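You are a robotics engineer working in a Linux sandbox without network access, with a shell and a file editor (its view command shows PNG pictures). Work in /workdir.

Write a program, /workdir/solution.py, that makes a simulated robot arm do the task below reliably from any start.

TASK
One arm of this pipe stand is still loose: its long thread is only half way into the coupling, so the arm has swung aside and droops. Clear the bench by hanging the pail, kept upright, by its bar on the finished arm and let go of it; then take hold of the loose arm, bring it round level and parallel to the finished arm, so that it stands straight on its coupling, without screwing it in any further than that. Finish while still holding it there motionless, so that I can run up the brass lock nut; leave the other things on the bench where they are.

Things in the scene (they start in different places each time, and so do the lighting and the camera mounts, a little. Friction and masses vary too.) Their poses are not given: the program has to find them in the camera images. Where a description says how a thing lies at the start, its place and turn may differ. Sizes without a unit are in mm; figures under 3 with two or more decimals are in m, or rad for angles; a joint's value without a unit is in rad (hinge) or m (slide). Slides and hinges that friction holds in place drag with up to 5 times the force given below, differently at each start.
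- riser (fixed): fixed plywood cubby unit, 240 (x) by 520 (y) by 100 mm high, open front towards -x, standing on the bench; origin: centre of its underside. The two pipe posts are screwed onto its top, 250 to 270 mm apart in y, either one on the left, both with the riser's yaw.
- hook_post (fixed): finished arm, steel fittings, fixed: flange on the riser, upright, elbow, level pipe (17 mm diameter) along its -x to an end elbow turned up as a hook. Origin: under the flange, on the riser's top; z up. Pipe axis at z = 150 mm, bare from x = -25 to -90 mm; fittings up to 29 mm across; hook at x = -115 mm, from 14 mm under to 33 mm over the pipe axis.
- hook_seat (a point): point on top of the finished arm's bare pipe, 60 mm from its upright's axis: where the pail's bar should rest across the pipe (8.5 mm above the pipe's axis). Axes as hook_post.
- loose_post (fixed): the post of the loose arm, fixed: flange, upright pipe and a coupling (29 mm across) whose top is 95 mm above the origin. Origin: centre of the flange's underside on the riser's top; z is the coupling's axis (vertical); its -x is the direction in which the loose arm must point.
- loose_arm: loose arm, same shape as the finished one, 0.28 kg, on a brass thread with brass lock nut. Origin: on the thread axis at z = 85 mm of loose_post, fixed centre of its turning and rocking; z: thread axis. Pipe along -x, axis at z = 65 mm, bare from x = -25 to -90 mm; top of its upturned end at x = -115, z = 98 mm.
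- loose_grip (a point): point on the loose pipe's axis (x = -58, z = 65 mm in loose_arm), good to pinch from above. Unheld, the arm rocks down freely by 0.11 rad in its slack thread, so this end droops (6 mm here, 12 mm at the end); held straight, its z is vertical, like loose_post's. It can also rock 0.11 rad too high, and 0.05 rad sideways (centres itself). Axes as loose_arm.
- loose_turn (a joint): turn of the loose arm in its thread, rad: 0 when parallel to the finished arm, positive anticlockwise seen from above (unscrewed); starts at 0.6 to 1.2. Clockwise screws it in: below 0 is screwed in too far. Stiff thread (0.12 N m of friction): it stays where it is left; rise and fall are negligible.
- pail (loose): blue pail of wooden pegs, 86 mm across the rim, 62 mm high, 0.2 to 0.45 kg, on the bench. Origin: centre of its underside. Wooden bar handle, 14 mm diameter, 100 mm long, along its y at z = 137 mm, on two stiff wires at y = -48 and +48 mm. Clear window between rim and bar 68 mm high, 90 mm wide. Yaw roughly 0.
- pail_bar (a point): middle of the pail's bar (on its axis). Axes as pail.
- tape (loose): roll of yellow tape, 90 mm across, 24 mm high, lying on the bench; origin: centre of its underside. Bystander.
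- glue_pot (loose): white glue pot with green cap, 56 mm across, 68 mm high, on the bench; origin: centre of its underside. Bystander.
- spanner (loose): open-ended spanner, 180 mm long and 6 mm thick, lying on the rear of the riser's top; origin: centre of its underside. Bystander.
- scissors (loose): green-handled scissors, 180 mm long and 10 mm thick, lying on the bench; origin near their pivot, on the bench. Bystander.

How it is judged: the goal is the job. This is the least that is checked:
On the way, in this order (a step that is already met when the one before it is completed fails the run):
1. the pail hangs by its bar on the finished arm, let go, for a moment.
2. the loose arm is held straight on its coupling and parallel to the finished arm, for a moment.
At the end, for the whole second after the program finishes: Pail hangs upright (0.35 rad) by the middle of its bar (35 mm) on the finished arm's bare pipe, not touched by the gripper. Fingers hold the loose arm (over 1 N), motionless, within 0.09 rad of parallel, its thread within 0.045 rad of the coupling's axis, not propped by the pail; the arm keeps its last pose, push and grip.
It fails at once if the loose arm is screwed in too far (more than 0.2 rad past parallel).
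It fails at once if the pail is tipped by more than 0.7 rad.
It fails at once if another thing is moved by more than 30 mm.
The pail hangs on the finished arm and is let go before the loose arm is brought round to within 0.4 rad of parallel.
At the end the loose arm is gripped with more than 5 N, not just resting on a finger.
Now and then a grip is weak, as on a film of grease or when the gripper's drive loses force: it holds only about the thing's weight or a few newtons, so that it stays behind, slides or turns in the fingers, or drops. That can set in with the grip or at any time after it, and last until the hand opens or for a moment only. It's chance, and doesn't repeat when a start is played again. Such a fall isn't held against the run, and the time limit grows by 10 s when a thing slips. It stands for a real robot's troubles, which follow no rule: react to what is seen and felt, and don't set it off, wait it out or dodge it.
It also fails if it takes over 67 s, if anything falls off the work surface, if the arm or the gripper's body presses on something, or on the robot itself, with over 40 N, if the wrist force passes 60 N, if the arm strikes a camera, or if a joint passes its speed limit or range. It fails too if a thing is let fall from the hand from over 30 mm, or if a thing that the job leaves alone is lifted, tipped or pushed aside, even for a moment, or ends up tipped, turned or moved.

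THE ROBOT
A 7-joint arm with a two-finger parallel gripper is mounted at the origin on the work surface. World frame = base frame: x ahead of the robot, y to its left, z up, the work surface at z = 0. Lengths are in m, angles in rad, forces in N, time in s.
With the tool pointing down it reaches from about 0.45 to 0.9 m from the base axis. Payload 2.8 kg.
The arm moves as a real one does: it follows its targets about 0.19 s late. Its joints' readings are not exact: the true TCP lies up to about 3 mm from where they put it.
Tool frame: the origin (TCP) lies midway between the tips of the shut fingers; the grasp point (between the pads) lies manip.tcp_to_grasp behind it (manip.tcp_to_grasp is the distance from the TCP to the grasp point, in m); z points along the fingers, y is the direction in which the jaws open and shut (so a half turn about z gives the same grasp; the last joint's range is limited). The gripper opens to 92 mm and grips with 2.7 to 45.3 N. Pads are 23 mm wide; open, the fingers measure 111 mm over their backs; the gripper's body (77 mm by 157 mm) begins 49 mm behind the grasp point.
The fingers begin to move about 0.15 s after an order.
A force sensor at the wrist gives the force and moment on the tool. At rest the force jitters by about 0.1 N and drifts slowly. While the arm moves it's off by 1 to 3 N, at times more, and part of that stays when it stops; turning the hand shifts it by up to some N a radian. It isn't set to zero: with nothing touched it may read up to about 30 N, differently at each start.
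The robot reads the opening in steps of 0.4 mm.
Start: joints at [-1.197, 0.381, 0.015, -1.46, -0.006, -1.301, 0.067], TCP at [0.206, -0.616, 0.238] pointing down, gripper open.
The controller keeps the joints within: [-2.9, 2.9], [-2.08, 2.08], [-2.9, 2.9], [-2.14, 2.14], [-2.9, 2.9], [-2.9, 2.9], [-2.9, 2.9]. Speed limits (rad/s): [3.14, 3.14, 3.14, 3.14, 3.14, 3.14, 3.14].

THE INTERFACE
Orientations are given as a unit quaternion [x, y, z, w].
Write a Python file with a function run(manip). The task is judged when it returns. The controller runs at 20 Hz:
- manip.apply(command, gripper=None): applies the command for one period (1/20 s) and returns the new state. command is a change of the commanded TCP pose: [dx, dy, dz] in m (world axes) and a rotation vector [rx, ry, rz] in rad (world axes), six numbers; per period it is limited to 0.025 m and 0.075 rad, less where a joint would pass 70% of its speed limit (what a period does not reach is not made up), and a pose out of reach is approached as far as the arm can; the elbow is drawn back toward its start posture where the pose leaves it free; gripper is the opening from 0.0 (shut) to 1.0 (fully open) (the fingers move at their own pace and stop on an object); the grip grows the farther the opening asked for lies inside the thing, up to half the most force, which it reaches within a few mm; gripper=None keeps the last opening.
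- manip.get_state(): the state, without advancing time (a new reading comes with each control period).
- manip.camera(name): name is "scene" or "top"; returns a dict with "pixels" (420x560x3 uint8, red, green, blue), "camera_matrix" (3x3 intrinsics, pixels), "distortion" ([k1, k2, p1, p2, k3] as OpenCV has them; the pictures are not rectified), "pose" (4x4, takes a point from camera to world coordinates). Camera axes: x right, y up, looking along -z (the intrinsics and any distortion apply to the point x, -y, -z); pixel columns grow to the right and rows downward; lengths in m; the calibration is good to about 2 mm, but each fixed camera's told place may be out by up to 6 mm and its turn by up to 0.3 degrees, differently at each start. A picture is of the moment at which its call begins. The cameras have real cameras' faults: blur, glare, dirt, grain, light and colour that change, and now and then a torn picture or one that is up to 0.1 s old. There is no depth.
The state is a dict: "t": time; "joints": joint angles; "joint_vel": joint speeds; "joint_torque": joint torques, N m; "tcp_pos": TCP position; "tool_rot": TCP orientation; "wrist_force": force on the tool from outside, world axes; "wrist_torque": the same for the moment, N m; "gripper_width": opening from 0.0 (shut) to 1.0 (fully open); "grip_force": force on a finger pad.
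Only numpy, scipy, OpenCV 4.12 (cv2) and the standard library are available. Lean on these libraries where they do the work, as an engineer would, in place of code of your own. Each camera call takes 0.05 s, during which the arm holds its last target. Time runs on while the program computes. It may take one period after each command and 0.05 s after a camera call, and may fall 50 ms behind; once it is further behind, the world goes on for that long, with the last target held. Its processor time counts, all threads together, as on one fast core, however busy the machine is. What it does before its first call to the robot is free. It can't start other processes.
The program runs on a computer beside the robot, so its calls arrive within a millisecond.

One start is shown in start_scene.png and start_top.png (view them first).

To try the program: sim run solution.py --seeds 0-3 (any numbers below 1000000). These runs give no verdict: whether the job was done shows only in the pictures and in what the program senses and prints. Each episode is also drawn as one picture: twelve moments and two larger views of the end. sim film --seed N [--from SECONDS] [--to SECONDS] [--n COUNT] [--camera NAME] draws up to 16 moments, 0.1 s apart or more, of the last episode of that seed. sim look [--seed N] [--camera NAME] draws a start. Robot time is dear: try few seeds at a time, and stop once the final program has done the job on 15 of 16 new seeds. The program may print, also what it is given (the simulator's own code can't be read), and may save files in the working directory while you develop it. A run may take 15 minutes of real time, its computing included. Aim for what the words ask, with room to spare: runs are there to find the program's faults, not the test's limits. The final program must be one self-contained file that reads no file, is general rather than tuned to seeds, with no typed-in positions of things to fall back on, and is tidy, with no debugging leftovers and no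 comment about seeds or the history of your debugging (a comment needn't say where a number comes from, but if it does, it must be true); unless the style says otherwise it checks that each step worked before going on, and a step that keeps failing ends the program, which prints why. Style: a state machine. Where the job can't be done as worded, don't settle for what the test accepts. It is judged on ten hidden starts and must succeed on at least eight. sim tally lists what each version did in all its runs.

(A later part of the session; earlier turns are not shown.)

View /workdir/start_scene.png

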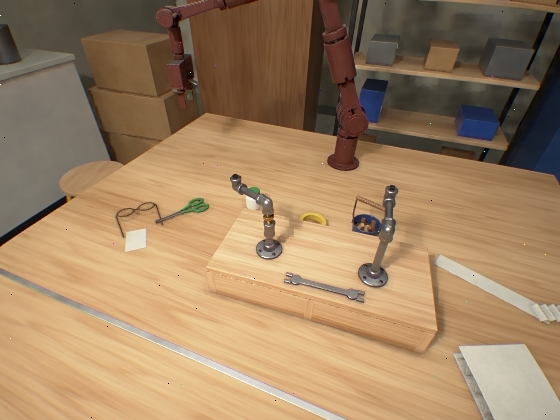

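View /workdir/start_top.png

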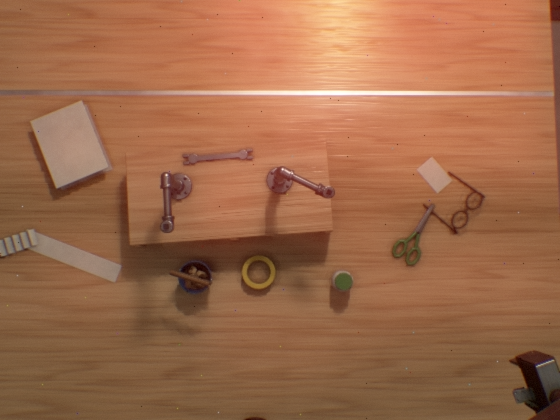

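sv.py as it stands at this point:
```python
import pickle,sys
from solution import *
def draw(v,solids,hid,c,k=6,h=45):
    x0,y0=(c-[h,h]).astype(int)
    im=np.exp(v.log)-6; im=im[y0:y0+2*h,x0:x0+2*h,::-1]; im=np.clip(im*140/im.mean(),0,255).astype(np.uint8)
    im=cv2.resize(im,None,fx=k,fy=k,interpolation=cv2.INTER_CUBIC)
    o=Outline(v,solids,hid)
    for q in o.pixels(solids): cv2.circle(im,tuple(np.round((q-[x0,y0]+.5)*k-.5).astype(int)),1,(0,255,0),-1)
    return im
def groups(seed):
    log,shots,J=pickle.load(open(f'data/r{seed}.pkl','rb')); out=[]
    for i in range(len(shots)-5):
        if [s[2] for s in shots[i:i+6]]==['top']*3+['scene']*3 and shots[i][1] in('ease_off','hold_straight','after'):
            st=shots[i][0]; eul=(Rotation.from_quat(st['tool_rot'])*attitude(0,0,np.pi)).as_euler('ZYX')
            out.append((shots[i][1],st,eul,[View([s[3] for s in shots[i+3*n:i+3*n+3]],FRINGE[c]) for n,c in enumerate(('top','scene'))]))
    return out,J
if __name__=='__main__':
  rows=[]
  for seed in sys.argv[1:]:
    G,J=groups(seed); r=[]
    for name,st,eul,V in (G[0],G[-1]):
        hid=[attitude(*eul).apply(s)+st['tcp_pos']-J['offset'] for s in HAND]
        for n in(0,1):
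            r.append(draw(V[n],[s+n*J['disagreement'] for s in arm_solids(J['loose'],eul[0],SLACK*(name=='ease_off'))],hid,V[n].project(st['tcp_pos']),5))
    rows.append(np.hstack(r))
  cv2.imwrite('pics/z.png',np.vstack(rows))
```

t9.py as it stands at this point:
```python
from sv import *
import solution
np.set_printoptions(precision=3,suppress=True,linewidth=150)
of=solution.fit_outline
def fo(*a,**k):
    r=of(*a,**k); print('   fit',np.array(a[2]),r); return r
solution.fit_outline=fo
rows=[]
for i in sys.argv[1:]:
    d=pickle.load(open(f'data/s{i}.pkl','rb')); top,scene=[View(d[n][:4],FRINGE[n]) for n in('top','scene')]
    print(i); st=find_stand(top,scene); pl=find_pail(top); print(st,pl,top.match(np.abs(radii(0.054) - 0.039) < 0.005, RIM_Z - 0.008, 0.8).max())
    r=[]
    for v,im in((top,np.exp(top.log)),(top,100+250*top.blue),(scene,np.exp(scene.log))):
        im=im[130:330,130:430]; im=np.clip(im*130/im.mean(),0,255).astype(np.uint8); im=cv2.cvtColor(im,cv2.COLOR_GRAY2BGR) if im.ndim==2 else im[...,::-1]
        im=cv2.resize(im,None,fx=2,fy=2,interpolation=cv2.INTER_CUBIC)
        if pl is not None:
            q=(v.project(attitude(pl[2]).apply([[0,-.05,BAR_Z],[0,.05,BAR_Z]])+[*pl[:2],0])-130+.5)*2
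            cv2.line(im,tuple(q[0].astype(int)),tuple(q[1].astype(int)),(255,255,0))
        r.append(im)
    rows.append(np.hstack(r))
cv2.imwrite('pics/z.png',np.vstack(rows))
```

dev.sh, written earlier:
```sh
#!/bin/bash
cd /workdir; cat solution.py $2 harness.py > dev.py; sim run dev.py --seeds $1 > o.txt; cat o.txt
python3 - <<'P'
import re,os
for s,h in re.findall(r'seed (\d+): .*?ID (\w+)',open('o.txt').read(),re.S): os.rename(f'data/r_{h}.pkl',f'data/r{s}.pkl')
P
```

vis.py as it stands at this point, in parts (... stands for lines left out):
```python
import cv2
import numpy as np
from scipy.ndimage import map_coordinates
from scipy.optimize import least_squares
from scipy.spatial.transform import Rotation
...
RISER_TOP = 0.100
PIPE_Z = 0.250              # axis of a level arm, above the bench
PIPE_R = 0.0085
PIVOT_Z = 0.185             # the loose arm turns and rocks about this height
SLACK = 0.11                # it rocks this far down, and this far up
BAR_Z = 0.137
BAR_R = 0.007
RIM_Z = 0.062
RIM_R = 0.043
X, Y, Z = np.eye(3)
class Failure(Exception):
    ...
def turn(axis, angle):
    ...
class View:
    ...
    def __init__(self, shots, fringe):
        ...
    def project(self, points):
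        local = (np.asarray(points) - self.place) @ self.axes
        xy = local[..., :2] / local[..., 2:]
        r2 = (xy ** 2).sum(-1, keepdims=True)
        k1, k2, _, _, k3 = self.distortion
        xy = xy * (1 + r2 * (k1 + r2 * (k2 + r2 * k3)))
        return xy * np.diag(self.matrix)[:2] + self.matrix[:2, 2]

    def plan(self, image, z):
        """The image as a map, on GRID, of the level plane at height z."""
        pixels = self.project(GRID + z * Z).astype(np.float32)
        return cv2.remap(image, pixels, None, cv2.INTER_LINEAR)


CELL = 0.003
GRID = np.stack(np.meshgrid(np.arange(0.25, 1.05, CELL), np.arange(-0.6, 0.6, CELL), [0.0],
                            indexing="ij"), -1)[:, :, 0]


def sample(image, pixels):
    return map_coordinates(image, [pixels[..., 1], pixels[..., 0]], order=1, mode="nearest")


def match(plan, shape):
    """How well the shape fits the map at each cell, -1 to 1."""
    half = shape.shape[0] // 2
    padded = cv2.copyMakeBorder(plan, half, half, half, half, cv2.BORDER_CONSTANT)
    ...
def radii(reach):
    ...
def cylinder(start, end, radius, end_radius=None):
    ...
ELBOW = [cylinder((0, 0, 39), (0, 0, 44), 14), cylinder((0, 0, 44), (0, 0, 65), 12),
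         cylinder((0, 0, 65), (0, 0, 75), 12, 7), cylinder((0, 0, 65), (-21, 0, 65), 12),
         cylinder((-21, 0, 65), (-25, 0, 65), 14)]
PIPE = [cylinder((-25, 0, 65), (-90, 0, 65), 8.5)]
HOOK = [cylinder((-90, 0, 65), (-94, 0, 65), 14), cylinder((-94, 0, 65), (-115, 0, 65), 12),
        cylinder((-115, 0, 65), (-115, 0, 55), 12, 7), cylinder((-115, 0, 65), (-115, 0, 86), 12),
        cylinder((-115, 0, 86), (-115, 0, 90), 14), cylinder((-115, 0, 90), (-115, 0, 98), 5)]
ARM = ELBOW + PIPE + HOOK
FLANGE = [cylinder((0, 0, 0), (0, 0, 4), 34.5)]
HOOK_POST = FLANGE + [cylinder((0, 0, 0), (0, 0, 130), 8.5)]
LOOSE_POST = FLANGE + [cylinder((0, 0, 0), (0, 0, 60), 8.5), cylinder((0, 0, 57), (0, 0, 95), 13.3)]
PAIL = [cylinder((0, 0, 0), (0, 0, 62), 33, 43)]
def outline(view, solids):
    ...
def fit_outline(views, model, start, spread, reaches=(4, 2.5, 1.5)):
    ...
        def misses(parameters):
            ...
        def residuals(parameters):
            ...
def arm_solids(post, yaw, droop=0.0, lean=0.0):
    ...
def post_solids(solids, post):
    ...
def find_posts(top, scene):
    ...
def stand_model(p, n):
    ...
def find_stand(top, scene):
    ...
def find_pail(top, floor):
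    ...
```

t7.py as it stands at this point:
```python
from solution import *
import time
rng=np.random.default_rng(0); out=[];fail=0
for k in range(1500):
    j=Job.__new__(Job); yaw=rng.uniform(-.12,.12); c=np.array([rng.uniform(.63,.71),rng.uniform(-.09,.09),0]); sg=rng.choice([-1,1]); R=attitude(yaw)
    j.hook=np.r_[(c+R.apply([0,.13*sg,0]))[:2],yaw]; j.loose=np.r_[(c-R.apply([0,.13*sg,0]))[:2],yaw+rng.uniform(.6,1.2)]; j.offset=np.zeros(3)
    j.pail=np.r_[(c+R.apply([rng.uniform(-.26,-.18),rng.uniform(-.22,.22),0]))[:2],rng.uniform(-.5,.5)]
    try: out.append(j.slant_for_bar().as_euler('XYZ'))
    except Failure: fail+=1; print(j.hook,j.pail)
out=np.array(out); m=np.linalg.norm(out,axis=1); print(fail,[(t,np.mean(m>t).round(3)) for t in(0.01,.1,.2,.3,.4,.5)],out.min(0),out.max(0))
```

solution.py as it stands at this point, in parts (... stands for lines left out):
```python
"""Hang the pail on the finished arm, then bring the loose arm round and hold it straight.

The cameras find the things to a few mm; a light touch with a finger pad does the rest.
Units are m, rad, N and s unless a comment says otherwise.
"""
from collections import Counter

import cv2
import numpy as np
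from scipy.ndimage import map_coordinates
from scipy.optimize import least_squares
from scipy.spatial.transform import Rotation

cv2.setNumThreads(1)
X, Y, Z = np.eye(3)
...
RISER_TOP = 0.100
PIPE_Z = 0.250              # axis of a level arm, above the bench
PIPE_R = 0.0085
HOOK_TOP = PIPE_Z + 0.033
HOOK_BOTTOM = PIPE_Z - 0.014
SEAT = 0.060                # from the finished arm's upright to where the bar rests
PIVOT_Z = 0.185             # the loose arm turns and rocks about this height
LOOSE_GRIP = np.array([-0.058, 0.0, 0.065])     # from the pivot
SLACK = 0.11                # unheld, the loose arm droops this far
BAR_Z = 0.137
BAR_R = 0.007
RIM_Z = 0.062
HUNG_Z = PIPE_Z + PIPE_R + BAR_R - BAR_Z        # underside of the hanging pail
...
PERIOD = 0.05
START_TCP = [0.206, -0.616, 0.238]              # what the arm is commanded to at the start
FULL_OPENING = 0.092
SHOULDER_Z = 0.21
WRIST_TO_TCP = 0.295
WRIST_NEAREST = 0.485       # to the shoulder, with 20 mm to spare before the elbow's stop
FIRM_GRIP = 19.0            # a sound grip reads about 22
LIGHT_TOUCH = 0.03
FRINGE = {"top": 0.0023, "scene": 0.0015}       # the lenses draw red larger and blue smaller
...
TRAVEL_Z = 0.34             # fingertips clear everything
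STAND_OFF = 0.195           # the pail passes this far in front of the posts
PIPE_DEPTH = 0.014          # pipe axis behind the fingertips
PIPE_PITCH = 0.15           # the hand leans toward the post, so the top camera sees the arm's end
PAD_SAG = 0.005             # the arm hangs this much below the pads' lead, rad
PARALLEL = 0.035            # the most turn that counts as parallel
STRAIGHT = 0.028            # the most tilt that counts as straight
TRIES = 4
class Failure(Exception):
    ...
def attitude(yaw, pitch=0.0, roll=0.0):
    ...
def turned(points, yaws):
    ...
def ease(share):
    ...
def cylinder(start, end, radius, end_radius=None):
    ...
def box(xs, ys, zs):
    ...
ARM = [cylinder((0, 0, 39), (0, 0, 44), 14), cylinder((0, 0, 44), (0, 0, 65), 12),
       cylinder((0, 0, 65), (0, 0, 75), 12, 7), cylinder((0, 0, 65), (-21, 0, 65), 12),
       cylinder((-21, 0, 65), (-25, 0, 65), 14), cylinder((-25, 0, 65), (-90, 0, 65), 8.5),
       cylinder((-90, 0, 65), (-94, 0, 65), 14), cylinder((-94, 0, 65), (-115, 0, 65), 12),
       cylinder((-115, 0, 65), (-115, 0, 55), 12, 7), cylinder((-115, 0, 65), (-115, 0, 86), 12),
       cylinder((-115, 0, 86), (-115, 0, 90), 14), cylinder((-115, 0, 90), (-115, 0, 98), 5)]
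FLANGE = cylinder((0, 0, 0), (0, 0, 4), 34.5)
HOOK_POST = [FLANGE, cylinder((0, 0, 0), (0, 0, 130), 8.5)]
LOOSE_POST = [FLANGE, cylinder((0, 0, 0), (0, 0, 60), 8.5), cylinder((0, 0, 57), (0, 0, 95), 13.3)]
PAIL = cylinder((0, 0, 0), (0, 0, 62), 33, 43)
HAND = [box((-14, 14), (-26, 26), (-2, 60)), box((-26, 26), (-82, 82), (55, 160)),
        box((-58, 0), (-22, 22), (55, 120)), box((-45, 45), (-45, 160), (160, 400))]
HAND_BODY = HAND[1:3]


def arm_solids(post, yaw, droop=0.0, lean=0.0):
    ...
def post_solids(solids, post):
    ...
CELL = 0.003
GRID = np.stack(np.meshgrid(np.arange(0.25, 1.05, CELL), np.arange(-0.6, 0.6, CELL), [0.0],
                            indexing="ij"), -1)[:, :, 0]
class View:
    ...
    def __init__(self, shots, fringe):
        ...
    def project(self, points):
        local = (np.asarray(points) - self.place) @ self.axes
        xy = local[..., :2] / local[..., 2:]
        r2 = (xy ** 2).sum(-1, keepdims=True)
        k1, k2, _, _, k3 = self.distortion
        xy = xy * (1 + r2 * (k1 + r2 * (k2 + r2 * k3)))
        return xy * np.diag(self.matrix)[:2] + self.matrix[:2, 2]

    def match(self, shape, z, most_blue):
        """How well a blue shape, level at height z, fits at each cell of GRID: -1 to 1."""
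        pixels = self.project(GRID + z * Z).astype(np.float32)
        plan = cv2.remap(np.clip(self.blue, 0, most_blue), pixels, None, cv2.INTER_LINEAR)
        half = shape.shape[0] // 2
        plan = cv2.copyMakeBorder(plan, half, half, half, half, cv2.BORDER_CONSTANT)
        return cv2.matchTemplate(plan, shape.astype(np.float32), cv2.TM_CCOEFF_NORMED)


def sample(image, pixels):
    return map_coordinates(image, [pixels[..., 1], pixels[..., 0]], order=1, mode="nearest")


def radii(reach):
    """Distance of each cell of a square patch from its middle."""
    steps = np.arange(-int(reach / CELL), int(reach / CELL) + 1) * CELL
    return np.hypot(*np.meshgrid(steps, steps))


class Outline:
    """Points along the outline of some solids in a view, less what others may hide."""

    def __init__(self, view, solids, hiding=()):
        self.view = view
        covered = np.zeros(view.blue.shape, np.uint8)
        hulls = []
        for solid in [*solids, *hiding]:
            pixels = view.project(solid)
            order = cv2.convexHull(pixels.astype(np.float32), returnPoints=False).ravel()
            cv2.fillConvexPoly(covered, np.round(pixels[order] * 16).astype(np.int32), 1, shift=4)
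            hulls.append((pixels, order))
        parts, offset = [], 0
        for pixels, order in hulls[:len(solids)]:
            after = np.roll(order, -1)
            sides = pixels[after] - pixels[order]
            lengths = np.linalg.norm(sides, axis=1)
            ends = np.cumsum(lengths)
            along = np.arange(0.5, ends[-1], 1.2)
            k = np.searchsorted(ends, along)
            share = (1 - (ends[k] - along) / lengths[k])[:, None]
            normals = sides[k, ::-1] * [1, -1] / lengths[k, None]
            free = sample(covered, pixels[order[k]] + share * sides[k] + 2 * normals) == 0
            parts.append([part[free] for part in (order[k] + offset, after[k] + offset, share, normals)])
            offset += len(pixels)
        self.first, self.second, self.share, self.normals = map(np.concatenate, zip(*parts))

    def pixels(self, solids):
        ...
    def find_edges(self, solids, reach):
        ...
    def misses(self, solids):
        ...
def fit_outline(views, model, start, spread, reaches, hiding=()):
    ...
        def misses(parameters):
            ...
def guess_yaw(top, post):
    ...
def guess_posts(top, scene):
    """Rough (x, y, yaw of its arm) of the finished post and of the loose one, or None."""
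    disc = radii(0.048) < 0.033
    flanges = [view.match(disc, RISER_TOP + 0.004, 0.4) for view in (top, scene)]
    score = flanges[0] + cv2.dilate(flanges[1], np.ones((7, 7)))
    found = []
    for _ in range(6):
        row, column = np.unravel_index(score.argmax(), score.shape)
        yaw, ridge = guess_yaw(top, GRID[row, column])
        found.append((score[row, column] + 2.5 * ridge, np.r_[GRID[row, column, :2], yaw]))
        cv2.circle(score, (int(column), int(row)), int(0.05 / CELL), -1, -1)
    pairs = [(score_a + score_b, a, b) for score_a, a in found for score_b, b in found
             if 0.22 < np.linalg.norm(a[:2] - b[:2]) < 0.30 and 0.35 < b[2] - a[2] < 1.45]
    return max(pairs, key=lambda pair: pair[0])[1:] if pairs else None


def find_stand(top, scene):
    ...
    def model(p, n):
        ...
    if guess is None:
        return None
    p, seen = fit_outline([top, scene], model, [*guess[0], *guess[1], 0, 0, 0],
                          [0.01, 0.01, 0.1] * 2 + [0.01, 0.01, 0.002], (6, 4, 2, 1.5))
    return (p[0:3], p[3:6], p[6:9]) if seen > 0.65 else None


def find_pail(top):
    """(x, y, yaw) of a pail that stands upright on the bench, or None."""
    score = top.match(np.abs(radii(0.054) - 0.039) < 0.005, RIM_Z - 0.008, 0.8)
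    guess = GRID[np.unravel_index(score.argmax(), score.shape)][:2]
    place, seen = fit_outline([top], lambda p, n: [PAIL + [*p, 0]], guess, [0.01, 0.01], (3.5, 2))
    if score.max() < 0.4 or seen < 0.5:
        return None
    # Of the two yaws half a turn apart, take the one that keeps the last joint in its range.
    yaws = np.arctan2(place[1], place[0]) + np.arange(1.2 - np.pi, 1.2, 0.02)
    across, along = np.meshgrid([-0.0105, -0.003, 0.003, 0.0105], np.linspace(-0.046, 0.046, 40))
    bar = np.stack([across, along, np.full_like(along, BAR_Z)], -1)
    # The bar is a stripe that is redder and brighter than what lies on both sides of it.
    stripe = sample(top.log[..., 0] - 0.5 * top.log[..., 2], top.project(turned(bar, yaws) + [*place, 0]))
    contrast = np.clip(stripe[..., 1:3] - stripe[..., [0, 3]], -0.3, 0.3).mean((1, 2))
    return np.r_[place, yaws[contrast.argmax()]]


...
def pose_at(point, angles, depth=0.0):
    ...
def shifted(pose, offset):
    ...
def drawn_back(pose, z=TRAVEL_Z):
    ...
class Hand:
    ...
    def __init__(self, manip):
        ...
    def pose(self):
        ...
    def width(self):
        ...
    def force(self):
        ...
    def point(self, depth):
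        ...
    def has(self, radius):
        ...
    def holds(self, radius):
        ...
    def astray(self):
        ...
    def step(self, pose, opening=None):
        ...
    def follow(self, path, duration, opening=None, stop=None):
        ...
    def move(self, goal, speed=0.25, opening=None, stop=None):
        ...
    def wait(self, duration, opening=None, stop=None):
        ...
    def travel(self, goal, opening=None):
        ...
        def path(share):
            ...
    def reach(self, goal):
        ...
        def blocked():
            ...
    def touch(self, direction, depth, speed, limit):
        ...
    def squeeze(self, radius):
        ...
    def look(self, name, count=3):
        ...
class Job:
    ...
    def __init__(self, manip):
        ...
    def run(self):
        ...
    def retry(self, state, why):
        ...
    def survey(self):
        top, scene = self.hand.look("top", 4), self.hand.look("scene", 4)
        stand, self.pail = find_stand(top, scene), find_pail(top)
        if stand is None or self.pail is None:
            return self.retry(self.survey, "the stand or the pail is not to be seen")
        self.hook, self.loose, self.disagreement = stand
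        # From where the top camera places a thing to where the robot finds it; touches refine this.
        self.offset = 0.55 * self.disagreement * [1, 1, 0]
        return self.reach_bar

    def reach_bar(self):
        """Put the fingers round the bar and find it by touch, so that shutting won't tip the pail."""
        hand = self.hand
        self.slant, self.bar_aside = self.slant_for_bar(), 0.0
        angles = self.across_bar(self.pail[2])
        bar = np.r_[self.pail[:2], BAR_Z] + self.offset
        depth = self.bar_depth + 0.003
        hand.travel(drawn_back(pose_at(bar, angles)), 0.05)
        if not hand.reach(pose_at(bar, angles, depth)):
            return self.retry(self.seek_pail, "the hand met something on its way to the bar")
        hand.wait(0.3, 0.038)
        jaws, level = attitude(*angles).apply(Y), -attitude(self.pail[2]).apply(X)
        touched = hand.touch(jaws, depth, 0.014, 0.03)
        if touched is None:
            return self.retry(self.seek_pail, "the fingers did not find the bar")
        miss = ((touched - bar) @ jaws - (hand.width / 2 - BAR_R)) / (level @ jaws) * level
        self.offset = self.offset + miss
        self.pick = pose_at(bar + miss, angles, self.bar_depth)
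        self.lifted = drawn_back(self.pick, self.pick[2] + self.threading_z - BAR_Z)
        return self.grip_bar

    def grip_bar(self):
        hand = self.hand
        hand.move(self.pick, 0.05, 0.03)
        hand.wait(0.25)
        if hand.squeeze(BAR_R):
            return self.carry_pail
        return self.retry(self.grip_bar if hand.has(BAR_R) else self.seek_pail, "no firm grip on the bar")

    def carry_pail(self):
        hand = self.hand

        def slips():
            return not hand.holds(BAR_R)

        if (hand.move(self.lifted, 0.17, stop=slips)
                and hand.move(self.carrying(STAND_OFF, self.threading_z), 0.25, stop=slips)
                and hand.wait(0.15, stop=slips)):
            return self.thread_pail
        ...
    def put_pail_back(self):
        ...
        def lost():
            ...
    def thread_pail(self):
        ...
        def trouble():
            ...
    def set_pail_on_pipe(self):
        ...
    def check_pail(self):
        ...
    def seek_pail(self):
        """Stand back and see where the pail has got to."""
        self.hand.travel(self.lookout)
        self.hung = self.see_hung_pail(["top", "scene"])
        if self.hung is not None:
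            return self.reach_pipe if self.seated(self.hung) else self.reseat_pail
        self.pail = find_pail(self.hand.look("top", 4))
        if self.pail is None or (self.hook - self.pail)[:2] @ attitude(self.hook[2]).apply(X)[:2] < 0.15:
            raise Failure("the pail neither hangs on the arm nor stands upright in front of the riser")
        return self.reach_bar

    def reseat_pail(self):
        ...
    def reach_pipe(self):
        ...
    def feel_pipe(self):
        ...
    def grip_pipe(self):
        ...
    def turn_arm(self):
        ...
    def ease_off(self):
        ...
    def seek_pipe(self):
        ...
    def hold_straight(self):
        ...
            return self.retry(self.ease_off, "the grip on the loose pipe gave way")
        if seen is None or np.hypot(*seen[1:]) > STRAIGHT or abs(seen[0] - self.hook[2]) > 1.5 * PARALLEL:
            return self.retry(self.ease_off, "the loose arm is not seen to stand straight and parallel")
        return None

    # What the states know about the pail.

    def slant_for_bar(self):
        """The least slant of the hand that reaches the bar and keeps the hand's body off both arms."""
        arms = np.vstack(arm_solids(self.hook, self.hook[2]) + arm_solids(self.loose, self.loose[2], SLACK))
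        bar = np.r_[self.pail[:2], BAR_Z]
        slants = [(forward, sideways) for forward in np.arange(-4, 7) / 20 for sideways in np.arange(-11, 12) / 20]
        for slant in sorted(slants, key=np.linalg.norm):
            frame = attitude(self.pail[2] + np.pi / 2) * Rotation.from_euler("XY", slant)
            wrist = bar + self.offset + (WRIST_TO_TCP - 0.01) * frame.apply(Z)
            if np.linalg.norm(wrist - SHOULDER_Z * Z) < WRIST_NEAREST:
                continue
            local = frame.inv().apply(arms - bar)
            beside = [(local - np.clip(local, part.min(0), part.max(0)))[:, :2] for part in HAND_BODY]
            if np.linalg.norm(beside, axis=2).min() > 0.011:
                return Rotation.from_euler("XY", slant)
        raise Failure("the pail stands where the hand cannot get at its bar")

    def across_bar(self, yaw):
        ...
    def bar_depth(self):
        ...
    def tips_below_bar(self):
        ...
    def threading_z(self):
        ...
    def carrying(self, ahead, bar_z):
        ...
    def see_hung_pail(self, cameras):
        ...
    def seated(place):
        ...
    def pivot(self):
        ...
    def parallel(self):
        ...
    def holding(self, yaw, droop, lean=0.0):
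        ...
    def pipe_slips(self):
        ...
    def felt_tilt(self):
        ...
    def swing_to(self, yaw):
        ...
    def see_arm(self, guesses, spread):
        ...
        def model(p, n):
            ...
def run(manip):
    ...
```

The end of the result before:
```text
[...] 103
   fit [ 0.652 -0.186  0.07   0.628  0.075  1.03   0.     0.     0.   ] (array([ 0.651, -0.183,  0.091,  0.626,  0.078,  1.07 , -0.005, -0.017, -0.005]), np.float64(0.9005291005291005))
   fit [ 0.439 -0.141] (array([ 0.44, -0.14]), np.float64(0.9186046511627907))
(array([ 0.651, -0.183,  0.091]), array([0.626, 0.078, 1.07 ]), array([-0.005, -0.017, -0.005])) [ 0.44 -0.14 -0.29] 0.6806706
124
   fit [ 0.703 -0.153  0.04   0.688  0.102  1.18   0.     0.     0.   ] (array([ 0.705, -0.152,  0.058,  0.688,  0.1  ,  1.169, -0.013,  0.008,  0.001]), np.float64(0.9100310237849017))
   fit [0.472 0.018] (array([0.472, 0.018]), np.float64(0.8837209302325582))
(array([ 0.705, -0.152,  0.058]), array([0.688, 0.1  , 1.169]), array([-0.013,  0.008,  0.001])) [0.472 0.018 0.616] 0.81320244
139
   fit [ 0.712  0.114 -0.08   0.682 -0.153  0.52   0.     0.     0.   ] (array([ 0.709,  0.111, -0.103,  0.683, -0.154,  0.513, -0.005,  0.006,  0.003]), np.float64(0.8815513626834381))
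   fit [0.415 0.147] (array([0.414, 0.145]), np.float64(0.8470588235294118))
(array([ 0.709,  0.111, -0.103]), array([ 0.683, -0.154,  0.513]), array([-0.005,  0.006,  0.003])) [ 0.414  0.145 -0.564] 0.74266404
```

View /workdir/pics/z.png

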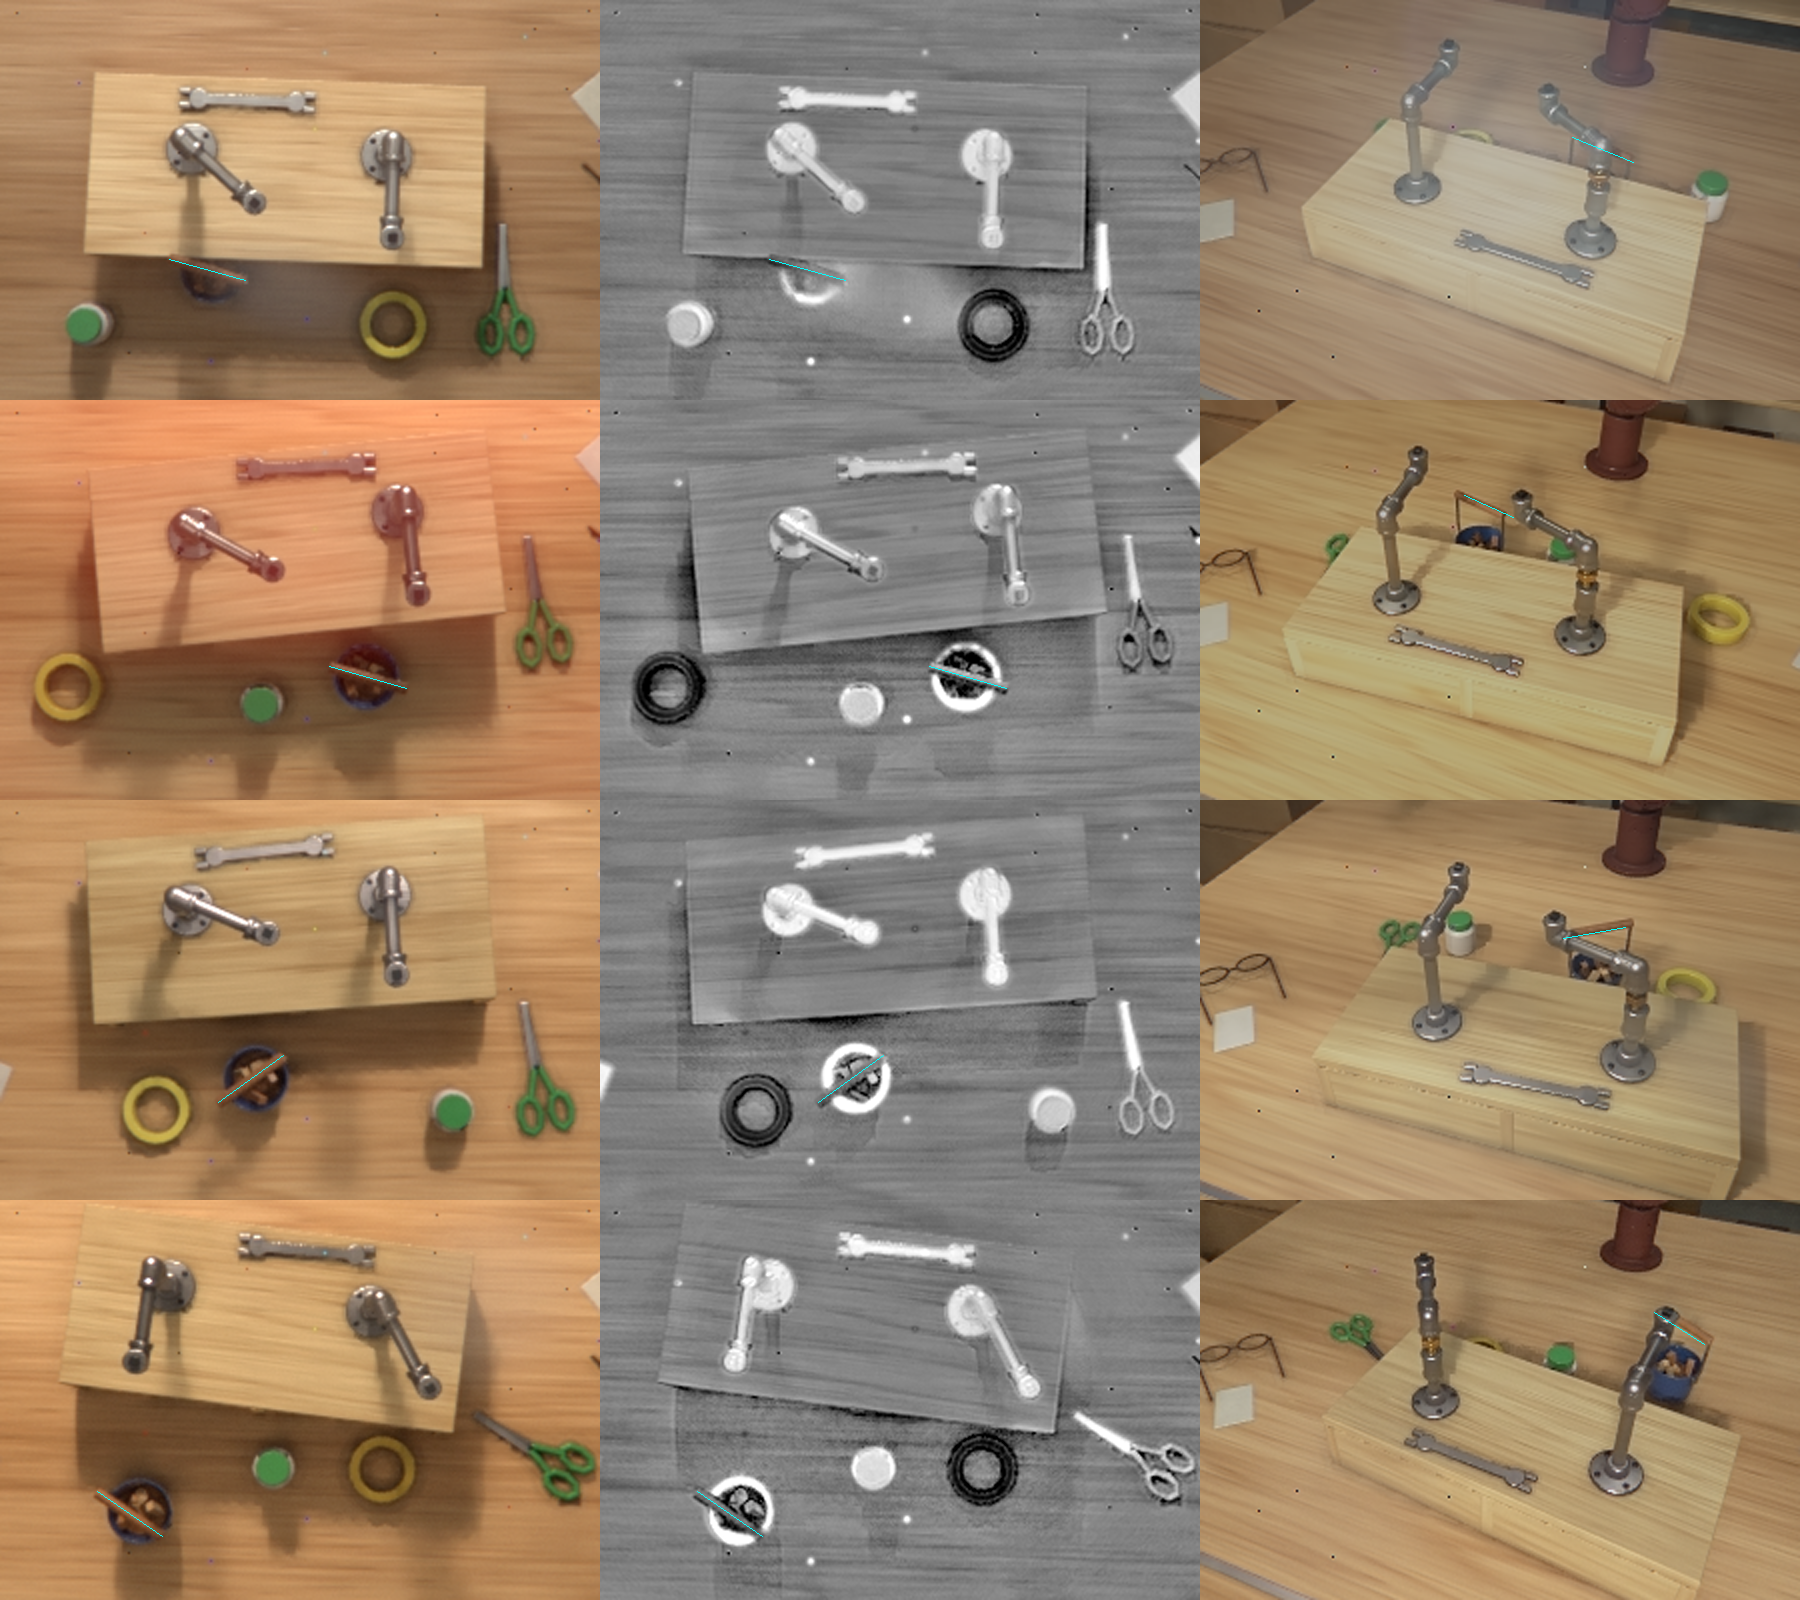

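```bash
cd /workdir; cat > t10.py <<'E'
from sv import *
import glob
for f in sorted(glob.glob('data/s*.pkl')):
    d=pickle.load(open(f,'rb')); top,scene=[View(d[n][:4],FRINGE[n]) for n in('top','scene')]
    h,l,_=find_stand(top,scene); mid=np.r_[(h[:2]+l[:2])/2,.1]; R=attitude(h[2]); a=np.arange(.12,.165,.0005)
    pr=[sample(top.log[...,1],top.project(mid+R.apply(np.c_[np.full(60,-x),np.linspace(-.2,.2,60),np.zeros(60)]))).mean() for x in a]
    b=np.arange(.23,.3,.0005); o=[]
    for sg in(1,-1):
        p2=[sample(top.log[...,1]-top.log[...,0],top.project(mid+R.apply(np.c_[np.linspace(-.1,.08,60),np.full(60,sg*y),np.zeros(60)]))).mean() for y in b]; o.append(round(b[np.abs(np.gradient(p2)).argmax()],3))
    print(f,round(a[np.abs(np.gradient(pr)).argmax()],4),o)
E
python3 t10.py
```

```text
data/s0.pkl 0.1415 [np.float64(0.256), np.float64(0.265)]
data/s1.pkl 0.1395 [np.float64(0.264), np.float64(0.256)]
data/s10.pkl 0.1395 [np.float64(0.26), np.float64(0.26)]
data/s103.pkl 0.142 [np.float64(0.262), np.float64(0.256)]
data/s11.pkl 0.14 [np.float64(0.257), np.float64(0.262)]
data/s12.pkl 0.1415 [np.float64(0.261), np.float64(0.26)]
data/s124.pkl 0.14 [np.float64(0.259), np.float64(0.26)]
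data/s13.pkl 0.1395 [np.float64(0.256), np.float64(0.265)]
data/s130.pkl 0.142 [np.float64(0.263), np.float64(0.258)]
data/s139.pkl 0.144 [np.float64(0.259), np.float64(0.259)]
data/s2.pkl 0.1405 [np.float64(0.258), np.float64(0.262)]
data/s3.pkl 0.138 [np.float64(0.261), np.float64(0.257)]
data/s4.pkl 0.1415 [np.float64(0.259), np.float64(0.259)]
data/s5.pkl 0.1345 [np.float64(0.258), np.float64(0.263)]
data/s6.pkl 0.1425 [np.float64(0.26), np.float64(0.26)]
data/s7.pkl 0.14 [np.float64(0.258), np.float64(0.262)]
data/s8.pkl 0.1405 [np.float64(0.261), np.float64(0.259)]
data/s9.pkl 0.139 [np.float64(0.259), np.float64(0.262)]
```

```bash
cd /workdir; python3 - <<'E'
s=open('solution.py').read()
def rep(a,b):
    global s
    assert s.count(a)==1,a
    s=s.replace(a,b)
a=s.index("    def match(self"); b=s.index("def sample(")
s=s[:a]+'''    def plan(self, image, z):
        """The image as a map, on GRID, of the level plane at height z."""
        return cv2.remap(image, self.project(GRID + z * Z).astype(np.float32), None, cv2.INTER_LINEAR)

    def covered(self, solids):
        """A mask of the pixels that the solids cover."""
        mask = np.zeros(self.blue.shape, np.uint8)
        for solid in solids:
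            cv2.fillConvexPoly(mask, cv2.convexHull(np.round(self.project(solid) * 16).astype(np.int32)),
                               1, shift=4)
        return mask


'''+s[b:]
a=s.index("        covered = np.zeros(view"); b=s.index("            after = np.roll")
s=s[:a]+'''        covered = view.covered([*solids, *hiding])
        parts, offset = [], 0
        for solid in solids:
            pixels = view.project(solid)
            order = cv2.convexHull(pixels.astype(np.float32), returnPoints=False).ravel()
'''+s[b:]
rep('''    disc = radii(0.048) < 0.033
    flanges = [view.match(disc, RISER_TOP + 0.004, 0.4) for view in (top, scene)]
    score = flanges[0] + cv2.dilate(flanges[1], np.ones((7, 7)))
''','''    disc = (radii(0.048) < 0.033).astype(np.float32)
    plans = [np.pad(view.plan(np.clip(view.blue, 0, 0.4), RISER_TOP + 0.004), len(disc) // 2)
             for view in (top, scene)]
    flanges = [cv2.matchTemplate(plan, disc, cv2.TM_CCOEFF_NORMED) for plan in plans]
    score = flanges[0] + cv2.dilate(flanges[1], np.ones((11, 11)))      # the cameras disagree a little
''')
a=s.index("def find_pail"); b=s.index("    # Of the two yaws")
s=s[:a]+'''def find_pail(top, riser):
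    """(x, y, yaw) of a pail that stands upright on the bench, maybe partly under the riser; or None."""
    blue = top.plan(np.clip(top.blue, -0.1, 0.6), RIM_Z - 0.008)
    visible = top.plan(1 - top.covered([riser]), RIM_Z - 0.008).astype(np.float32)
    radius = radii(0.057)
    means, shares = [], []
    for zone in (np.abs(radius - 0.039) < 0.004, radius < 0.03, np.abs(radius - 0.052) < 0.005):
        kernel = zone / zone.sum()
        shares.append(cv2.filter2D(visible, -1, kernel))
        means.append(cv2.filter2D(blue * visible, -1, kernel) / np.maximum(shares[-1], 0.4))
    score = (means[0] - np.maximum(means[1], means[2])) * (shares[0] > 0.35)
    guess = GRID[np.unravel_index(score.argmax(), score.shape)][:2]
    place, seen = fit_outline([top], lambda p, n: [PAIL + [*p, 0]], guess, [0.01, 0.01], (3.5, 2), [riser])
    print("ring", score.max(), seen)  # DEV
    if score.max() < 0.08 or seen < 0.45:
        return None
'''+s[b:]
rep('''PAIL = cyl''','''RISER = box((-141, 100), (-260, 260), (90, 100))    # its top, about the middle between the posts
PAIL = cyl''')
rep('''        stand, self.pail = find_stand(top, scene), find_pail(top)
        if stand is None or self.pail is None:
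            return self.retry(self.survey, "the stand or the pail is not to be seen")
        self.hook, self.loose, self.disagreement = stand
''','''        stand = find_stand(top, scene)
        if stand is None:
            return self.retry(self.survey, "the pipe stand is not to be seen")
        self.hook, self.loose, self.disagreement = stand
        self.middle = np.r_[(self.hook[:2] + self.loose[:2]) / 2, 0]
        self.riser = self.middle + attitude(self.hook[2]).apply(RISER)
        self.pail = find_pail(top, self.riser)
        if self.pail is None:
            return self.retry(self.survey, "the pail is not to be seen")
''')
rep('''        self.lifted = drawn_back(self.pick, self.pick[2] + self.threading_z - BAR_Z)
''','')
rep('''            return self.carry_pail
        return self.retry(self.grip_bar if hand.has(BAR_R) else self.seek_pail, "no firm grip on the bar")

    def carry_pail(self):
        hand = self.hand

        def slips():
            return not hand.holds(BAR_R)

        if (hand.move(self.lifted, 0.17, stop=slips)
                and hand.move(self.carrying(STAND_OFF, self.threading_z), 0.25, stop=slips)
                and hand.wait(0.15, stop=slips)):
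''','''            return self.draw_pail_out if np.linalg.norm(self.way_out) > 0.001 else self.carry_pail
        return self.retry(self.grip_bar if hand.has(BAR_R) else self.seek_pail, "no firm grip on the bar")

    def draw_pail_out(self):
        """Bring the pail out from the riser, low, so that its rim won't catch under the top."""
        hand, way = self.hand, self.way_out
        if not (hand.move(shifted(self.pick, 0.006 * Z), 0.06, stop=self.bar_slips)
                and hand.move(shifted(self.pick, 0.006 * Z + way), 0.08, stop=self.bar_slips)
                and hand.wait(0.15, stop=self.bar_slips)):
            return self.retry(self.seek_pail, "the grip on the bar gave way")
        self.pick = shifted(self.pick, way)
        self.pail[:2] += way[:2]
        return self.carry_pail

    def carry_pail(self):
        hand = self.hand
        if (hand.move(self.lifted, 0.17, stop=self.bar_slips)
                and hand.move(self.carrying(STAND_OFF, self.threading_z), 0.25, stop=self.bar_slips)
                and hand.wait(0.15, stop=self.bar_slips)):
''')
rep('''        self.pail = find_pail(self.hand.look("top", 4))
        if self.pail is None or (self.hook - self.pail)[:2] @ attitude(self.hook[2]).apply(X)[:2] < 0.15:
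            raise Failure("the pail neither hangs on the arm nor stands upright in front of the riser")
''','''        self.pail = find_pail(self.hand.look("top", 4), self.riser)
        if self.pail is None:
            return self.retry(self.seek_pail, "the pail is not seen on the arm, nor upright on the bench")
''')
rep('''        slants = [(forward, sideways) for forward in np.arange(-4, 7) / 20 for sideways in np.arange(-11, 12) / 20]
''','''        from_bar = np.vstack([arms - bar - share * self.way_out for share in (0, 0.33, 0.67, 1)])
        from_bar = from_bar[np.hypot(*from_bar.T[:2]) < 0.2]
        slants = product(np.arange(-5, 7) / 20, np.arange(-13, 14) / 20)
''')
rep("wrist = bar + self.offset + (","wrist = bar + self.offset + self.way_out + (")
rep("local = frame.inv().apply(arms - bar)","local = from_bar @ frame.as_matrix()")
rep("axis=2).min() > 0.011","axis=2).min(initial=1) > 0.011")
rep("from collections import Counter\n","from collections import Counter\nfrom itertools import product\n")
rep('''    def slant_for_bar''','''    @property
    def way_out(self):
        """How the pail must shift on the bench before it has room to rise."""
        back = -attitude(self.hook[2]).apply(X)
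        return back * max(STAND_OFF - (np.r_[self.pail[:2], 0] - self.middle) @ back, 0)

    @property
    def lifted(self):
        return drawn_back(self.pick, self.pick[2] + self.threading_z - BAR_Z)

    def bar_slips(self):
        return not self.hand.holds(BAR_R)

    def slant_for_bar''')
open('solution.py','w').write(s)
E
cat > t9.py <<'E'
from sv import *
import glob,time
np.set_printoptions(precision=3,suppress=True,linewidth=150)
for f in sorted(glob.glob('data/s*.pkl')):
    d=pickle.load(open(f,'rb')); top,scene=[View(d[n][:4],FRINGE[n]) for n in('top','scene')]
    h,l,dis=find_stand(top,scene); riser=np.r_[(h[:2]+l[:2])/2,0]+attitude(h[2]).apply(RISER)
    print(f,end=' '); pl=find_pail(top,riser); print('     ',pl,end=' ')
    # same picture with the pail painted out: what would a false match score?
    c=top.project([*pl[:2],.05]); cv2.circle(top.blue,tuple(c.astype(int)),24,0,-1); print(find_pail(top,riser))
E
python3 t9.py | paste - - - 
sed -i 's/rng.uniform(-.26,-.18)/rng.uniform(-.28,-.147)/; s/^    try:/    j.middle=c\n    if np.hypot(*j.pail[:2])<.42 or j.pail[0]>.5: continue\n    try:/' t7.py; time python3 t7.py | tail -20
```

```text
data/s0.pkl ring 0.38412547 0.7126436781609196	      [ 0.447  0.18  -0.438] ring 0.073732816 0.1411764705882353	None
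data/s1.pkl ring 0.43100113 0.9466666666666667	      [0.45  0.242 0.372] ring 0.08718181 0.28888888888888886	None
data/s10.pkl ring 0.47722822 0.8928571428571429	      [ 0.475 -0.04  -0.447] ring 0.09772697 0.2777777777777778	None
data/s103.pkl ring 0.3515042 0.9186046511627907	      [ 0.44 -0.14 -0.29] ring 0.08857925 0.24175824175824176	None
data/s11.pkl ring 0.24729913 0.9058823529411765	      [ 0.376 -0.242  0.226] ring 0.05949515 0.2413793103448276	None
data/s12.pkl ring 0.31375706 0.8953488372093024	      [ 0.427 -0.05   0.163] ring 0.092450544 0.2857142857142857	None
data/s124.pkl ring 0.47903496 0.8837209302325582	      [0.472 0.018 0.616] ring 0.088531524 0.2777777777777778	None
data/s13.pkl ring 0.44608405 0.7647058823529411	      [ 0.442  0.248 -0.23 ] ring 0.084386505 0.2808988764044944	None
data/s130.pkl ring 0.14724976 0.8076923076923077	      [ 0.482  0.05  -0.259] ring 0.13922356 0.4222222222222222	None
data/s139.pkl ring 0.37312883 0.8470588235294118	      [ 0.414  0.145 -0.564] ring 0.07675346 0.29545454545454547	None
data/s2.pkl ring 0.3519385 0.8823529411764706	      [0.495 0.007 0.013] ring 0.091863565 0.25842696629213485	None
data/s3.pkl ring 0.37732038 0.9529411764705882	      [ 0.46  -0.174 -0.284] ring 0.0916886 0.2808988764044944	None
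data/s4.pkl ring 0.4639168 0.8941176470588236	      [0.464 0.012 0.144] ring 0.10463769 0.2808988764044944	None
data/s5.pkl ring 0.43309942 0.8505747126436781	      [ 0.429  0.248 -0.097] ring 0.083502784 0.26373626373626374	None
data/s6.pkl ring 0.3633778 0.8823529411764706	      [0.476 0.056 0.355] ring 0.08513502 0.27058823529411763	None
data/s7.pkl ring 0.4923653 0.8045977011494253	      [ 0.403  0.238 -0.149] ring 0.10809378 0.2777777777777778	None
data/s8.pkl ring 0.29123145 0.9041095890410958	      [0.462 0.238 0.294] ring 0.08793572 0.25274725274725274	None
data/s9.pkl ring 0.40312573 0.9176470588235294	      [ 0.485  0.169 -0.167] ring 0.091705486 0.3146067415730337	None
0 [(0.01, np.float64(0.287)), (0.1, np.float64(0.094)), (0.2, np.float64(0.049)), (0.3, np.float64(0.033)), (0.4, np.float64(0.019)), (0.5, np.float64(0.002))] [-2.50000000e-01 -5.50000000e-01 -1.38777878e-17] [3.00000000e-01 5.00000000e-01 1.38777878e-17]

real	0m5.196s
user	0m5.433s
sys	0m0.110s
```

```bash
cd /workdir; python3 - <<'E'
s=open('solution.py').read()
def rep(a,b):
    global s
    assert s.count(a)==1,a
    s=s.replace(a,b)
rep('''class Outline:''','''def peaks(score, count):
    """The best few places on GRID, well apart, each with its score."""
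    score = score.copy()
    for _ in range(count):
        row, column = np.unravel_index(score.argmax(), score.shape)
        yield GRID[row, column, :2], score[row, column]
        cv2.circle(score, (int(column), int(row)), int(0.05 / CELL), -1, -1)


class Outline:''')
a=s.index("    for _ in range(6):\n        row"); b=s.index("    pairs = [")
s=s[:a]+'''    for place, flange in peaks(score, 6):
        yaw, ridge = guess_yaw(top, place)
        found.append((flange + 2.5 * ridge, np.r_[place, yaw]))
'''+s[b:]
a=s.index("    guess = GRID[np.unr"); b=s.index("        return None\n    # Of the two")
s=s[:a]+'''    fits = [fit_outline([top], lambda p, n: [PAIL + [*p, 0]], guess, [0.01, 0.01], (3.5, 2), [riser])
            for guess, ring in peaks(score, 4) if ring > 0.06]
    place, seen = max(fits, key=lambda fit: fit[1], default=(None, 0))
    print("ring", [round(float(f[1]), 2) for f in fits])  # DEV
    if seen < 0.55:
'''+s[b:]
rep("    score = (means[0]","    # The rim is bluer than both the pegs inside it and the bench outside.\n    score = (means[0]")
open('solution.py','w').write(s)
E
python3 t9.py | paste - - - 
cat > f_mis.py <<'E'
_c=Job.carrying
Job.carrying=lambda s,a,z:_c(s,0.086 if a==SEAT and not s.setbacks else a,z)
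E
cat > f_drop2.py <<'E'
def FAULT(r,g):
    if not hasattr(r,'k'): r.k=0
    r.k+=r.name=='carry_pail' or r.k>0
    return 0.25 if 30<r.k<35 else 0.0 if r.k==35 else g
E
F='^    (arm|feel|rest)'; for s in 130 135 110-111 125; do ./dev.sh $s | grep -vE "$F"; done; ./dev.sh 7 f_mis.py | grep -vE "$F"; ./dev.sh 9 f_drop2.py | grep -vE "$F"
```

```text
data/s0.pkl ring [0.71, 0.11, 0.14, 0.12]	      [ 0.447  0.18  -0.438] ring [0.14, 0.35, 0.28]	None
data/s1.pkl ring [0.95, 0.38, 0.64, 0.18]	      [0.45  0.242 0.372] ring [0.29, 0.22, 0.15, 0.27]	None
data/s10.pkl ring [0.89, 0.28, 0.29, 0.25]	      [ 0.475 -0.04  -0.447] ring [0.28, 0.29, 0.2, 0.17]	None
data/s103.pkl ring [0.92, 0.24, 0.09, 0.27]	      [ 0.44 -0.14 -0.29] ring [0.24, 0.27, 0.28, 0.28]	None
data/s11.pkl ring [0.91, 0.13]	      [ 0.376 -0.242  0.226] ring []	None
data/s12.pkl ring [0.9, 0.37, 0.29, 0.16]	      [ 0.427 -0.05   0.163] ring [0.29, 0.25, 0.12, 0.18]	None
data/s124.pkl ring [0.88, 0.27, 0.28, 0.27]	      [0.472 0.018 0.616] ring [0.28, 0.27, 0.19, 0.16]	None
data/s13.pkl ring [0.76, 0.28, 0.3, 0.18]	      [ 0.442  0.248 -0.23 ] ring [0.28, 0.3, 0.2, 0.26]	None
data/s130.pkl ring [0.81, 0.42, 0.3, 0.26]	      [ 0.482  0.05  -0.259] ring [0.42, 0.3, 0.26, 0.33]	None
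data/s139.pkl ring [0.85, 0.16, 0.3, 0.27]	      [ 0.414  0.145 -0.564] ring [0.3, 0.27, 0.19, 0.18]	None
data/s2.pkl ring [0.88, 0.26, 0.28, 0.27]	      [0.495 0.007 0.013] ring [0.26, 0.28, 0.2, 0.23]	None
data/s3.pkl ring [0.95, 0.28, 0.3, 0.14]	      [ 0.46  -0.174 -0.284] ring [0.28, 0.3, 0.21, 0.26]	None
data/s4.pkl ring [0.89, 0.28, 0.23, 0.29]	      [0.464 0.012 0.144] ring [0.28, 0.23, 0.29, 0.2]	None
data/s5.pkl ring [0.85, 0.18, 0.26, 0.16]	      [ 0.429  0.248 -0.097] ring [0.26, 0.3, 0.21]	None
data/s6.pkl ring [0.88, 0.27, 0.34, 0.16]	      [0.476 0.056 0.355] ring [0.27, 0.34, 0.28, 0.27]	None
data/s7.pkl ring [0.8, 0.28, 0.24, 0.11]	      [ 0.403  0.238 -0.149] ring [0.28, 0.24, 0.27, 0.2]	None
data/s8.pkl ring [0.9, 0.28, 0.25, 0.3]	      [0.462 0.238 0.294] ring [0.25, 0.3, 0.21, 0.19]	None
data/s9.pkl ring [0.92, 0.51, 0.31, 0.27]	      [ 0.485  0.169 -0.167] ring [0.31, 0.27, 0.16]	None
seed 130: ran (40.35 s, 0.55 s of it while the program computed)
  peaks (forces smoothed over 0.04 s; joint_speed as a share of its limit): {'wrist_N': 7.63, 'joint_speed': 0.43}
  printed:
    ring [0.77, 0.36, 0.26, 0.27]
    pail scene [ 0.0562 -0.    ] 0.95
    hold [-0.0013  0.0018] [0. 0.] 12 seen [ 0.0062 -0.0123 -0.0051]
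    DONE
    survey@0.0 reach_bar@0.0 grip_bar@8.3 draw_pail_out@9.7 carry_pail@10.9 thread_pail@13.4 set_pail_on_pipe@14.6 check_pail@17.7 reach_pipe@19.8 feel_pipe@21.4 grip_pipe@22.8 turn_arm@25.3 ease_off@29.3 feel_pipe@31.5 grip_pipe@34.4 hold_straight@36.6
    tilt [-0.05  0.1   0.  ] offset [-0.0009 -0.0053  0.    ] dis [-0.0052 -0.0038  0.0018]
    ID 89d480
seed 130 drawn, picture: /workdir/pics/film_81_130.png
1 run
seed 135: ran (39.72 s, 0.57 s of it while the program computed)
  peaks (forces smoothed over 0.04 s; joint_speed as a share of its limit): {'wrist_N': 12.17, 'joint_speed': 0.51}
  printed:
    ring [0.88, 0.33, 0.26, 0.29]
    pail scene [0.0577 0.0011] 0.96
    hold [-0.0019  0.0015] [0. 0.] 12 seen [ 0.0074 -0.0031  0.0043]
    DONE
    survey@0.0 reach_bar@0.0 grip_bar@9.1 carry_pail@10.5 thread_pail@12.4 set_pail_on_pipe@13.6 check_pail@16.7 reach_pipe@18.8 feel_pipe@20.4 grip_pipe@21.8 turn_arm@24.3 ease_off@28.5 feel_pipe@30.6 grip_pipe@33.8 hold_straight@36.0
    tilt [-0.25 -0.15 -0.  ] offset [0.0005 0.0031 0.    ] dis [ 0.0001  0.0068 -0.0018]
    ID acb9ea
seed 135 drawn, picture: /workdir/pics/film_82_135.png
1 run
seed 110: ran (38.72 s, 0.57 s of it while the program computed)
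  peaks (forces smoothed over 0.04 s; joint_speed as a share of its limit): {'wrist_N': 8.02, 'joint_speed': 0.46}
  printed:
    ring [0.94, 0.4, 0.29, 0.2]
    pail scene [0.0577 0.0008] 1.0
    hold [ 0.0028 -0.0021] [0. 0.] 12 seen [ 0.0059 -0.0012 -0.0112]
    DONE
    survey@0.0 reach_bar@0.0 grip_bar@8.7 carry_pail@10.1 thread_pail@11.9 set_pail_on_pipe@13.1 check_pail@16.2 reach_pipe@18.2 feel_pipe@19.8 grip_pipe@21.2 turn_arm@23.6 ease_off@27.5 feel_pipe@29.7 grip_pipe@32.8 hold_straight@35.0
    tilt [-0.1  0.1  0. ] offset [ 0.0108 -0.0004  0.    ] dis [ 0.0083  0.0021 -0.0085]
    ID f1fef1
seed 111: ran (40.18 s, 0.53 s of it while the program computed)
  peaks (forces smoothed over 0.04 s; joint_speed as a share of its limit): {'wrist_N': 10.61, 'joint_speed': 0.49}
  printed:
    ring [0.92, 0.29, 0.27, 0.31]
    pail scene [ 0.0561 -0.0003] 0.98
    hold [0.0016 0.0013] [0. 0.] 12 seen [ 0.016  -0.0041 -0.0073]
    DONE
    survey@0.0 reach_bar@0.0 grip_bar@9.1 draw_pail_out@10.5 carry_pail@11.3 thread_pail@13.1 set_pail_on_pipe@14.3 check_pail@17.4 reach_pipe@19.5 feel_pipe@21.1 grip_pipe@22.8 turn_arm@25.3 ease_off@28.8 feel_pipe@31.0 grip_pipe@34.2 hold_straight@36.4
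    tilt [-0.    0.15  0.  ] offset [-0.0041  0.0064  0.    ] dis [-0.0054  0.0079 -0.0019]
    ID 59b4c4
seed 110 drawn, picture: /workdir/pics/film_84_110.png
seed 111 drawn, picture: /workdir/pics/film_84_111.png
2 run
seed 125: ran (40.74 s, 0.54 s of it while the program computed)
  peaks (forces smoothed over 0.04 s; joint_speed as a share of its limit): {'wrist_N': 8.57, 'joint_speed': 0.27}
  printed:
    ring [0.94, 0.31, 0.21, 0.13]
    pail scene [0.0583 0.0005] 0.87
    hold [0.0029 0.0013] [0. 0.] 12 seen [ 0.0078  0.0083 -0.0012]
    DONE
    survey@0.0 reach_bar@0.0 grip_bar@8.2 carry_pail@9.7 thread_pail@12.2 set_pail_on_pipe@13.4 check_pail@16.5 reach_pipe@18.9 feel_pipe@20.5 grip_pipe@22.1 turn_arm@24.5 ease_off@29.1 feel_pipe@31.2 grip_pipe@34.8 hold_straight@37.0
    tilt [ 0.05 -0.05  0.  ] offset [0.0015 0.0001 0.    ] dis [-0.0007 -0.0023 -0.0021]
    ID 700b73
seed 125 drawn, picture: /workdir/pics/film_85_125.png
1 run
seed 7: ran (54.48 s, 0.68 s of it while the program computed)
  peaks (forces smoothed over 0.04 s; joint_speed as a share of its limit): {'wrist_N': 22.73, 'joint_speed': 0.22}
  printed:
    ring [0.82, 0.3, 0.26, 0.12]
    pail scene [0.0812 0.0005] 0.94
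    18.0 s: the pail is not seen to hang on its seat
    pail top [0.0841 0.0001] 0.96
    pail scene [0.0812 0.0005] 0.94
    pail scene [ 0.0581 -0.0033] 0.92
    hold [ 0.0027 -0.0004] [0. 0.] 12 seen [ 0.0059 -0.0054  0.0038]
    DONE
    survey@0.0 reach_bar@0.0 grip_bar@8.8 carry_pail@10.2 thread_pail@12.1 set_pail_on_pipe@13.1 check_pail@15.6 seek_pail@18.0 reseat_pail@21.1 set_pail_on_pipe@27.6 check_pail@30.6 reach_pipe@33.2 feel_pipe@34.8 grip_pipe@36.4 turn_arm@38.8 ease_off@43.2 feel_pipe@45.4 grip_pipe@48.5 hold_straight@50.7
    tilt [-0.  0.  0.] offset [-0.0007  0.0013  0.    ] dis [-0.0027  0.0044 -0.    ]
    ID 7488d1
seed 7 drawn, picture: /workdir/pics/film_86_7.png
1 run
seed 9: ran (41.68 s, 0.58 s of it while the program computed)
  peaks (forces smoothed over 0.04 s; joint_speed as a share of its limit): {'wrist_N': 5.65, 'joint_speed': 0.5}
  printed:
    ring [0.89, 0.53, 0.31, 0.31]
    10.4 s: the grip on the bar gave way
    pail scene [ 0.058  -0.0004] 0.95
    hold [-0.0024  0.0018] [0. 0.] 12 seen [ 0.0071 -0.0045  0.0036]
    DONE
    survey@0.0 reach_bar@0.0 grip_bar@8.9 carry_pail@10.3 put_pail_back@10.4 grip_bar@11.2 carry_pail@12.3 thread_pail@15.2 set_pail_on_pipe@16.4 check_pail@19.4 reach_pipe@21.4 feel_pipe@23.1 grip_pipe@24.4 turn_arm@26.8 ease_off@30.4 feel_pipe@32.6 grip_pipe@35.7 hold_straight@37.9
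    tilt [-0.  0.  0.] offset [-0.0084 -0.0036 -0.    ] dis [-0.0126 -0.0003 -0.0021]
    ID 5427da
seed 9 drawn, picture: /workdir/pics/film_87_9.png
1 run
```

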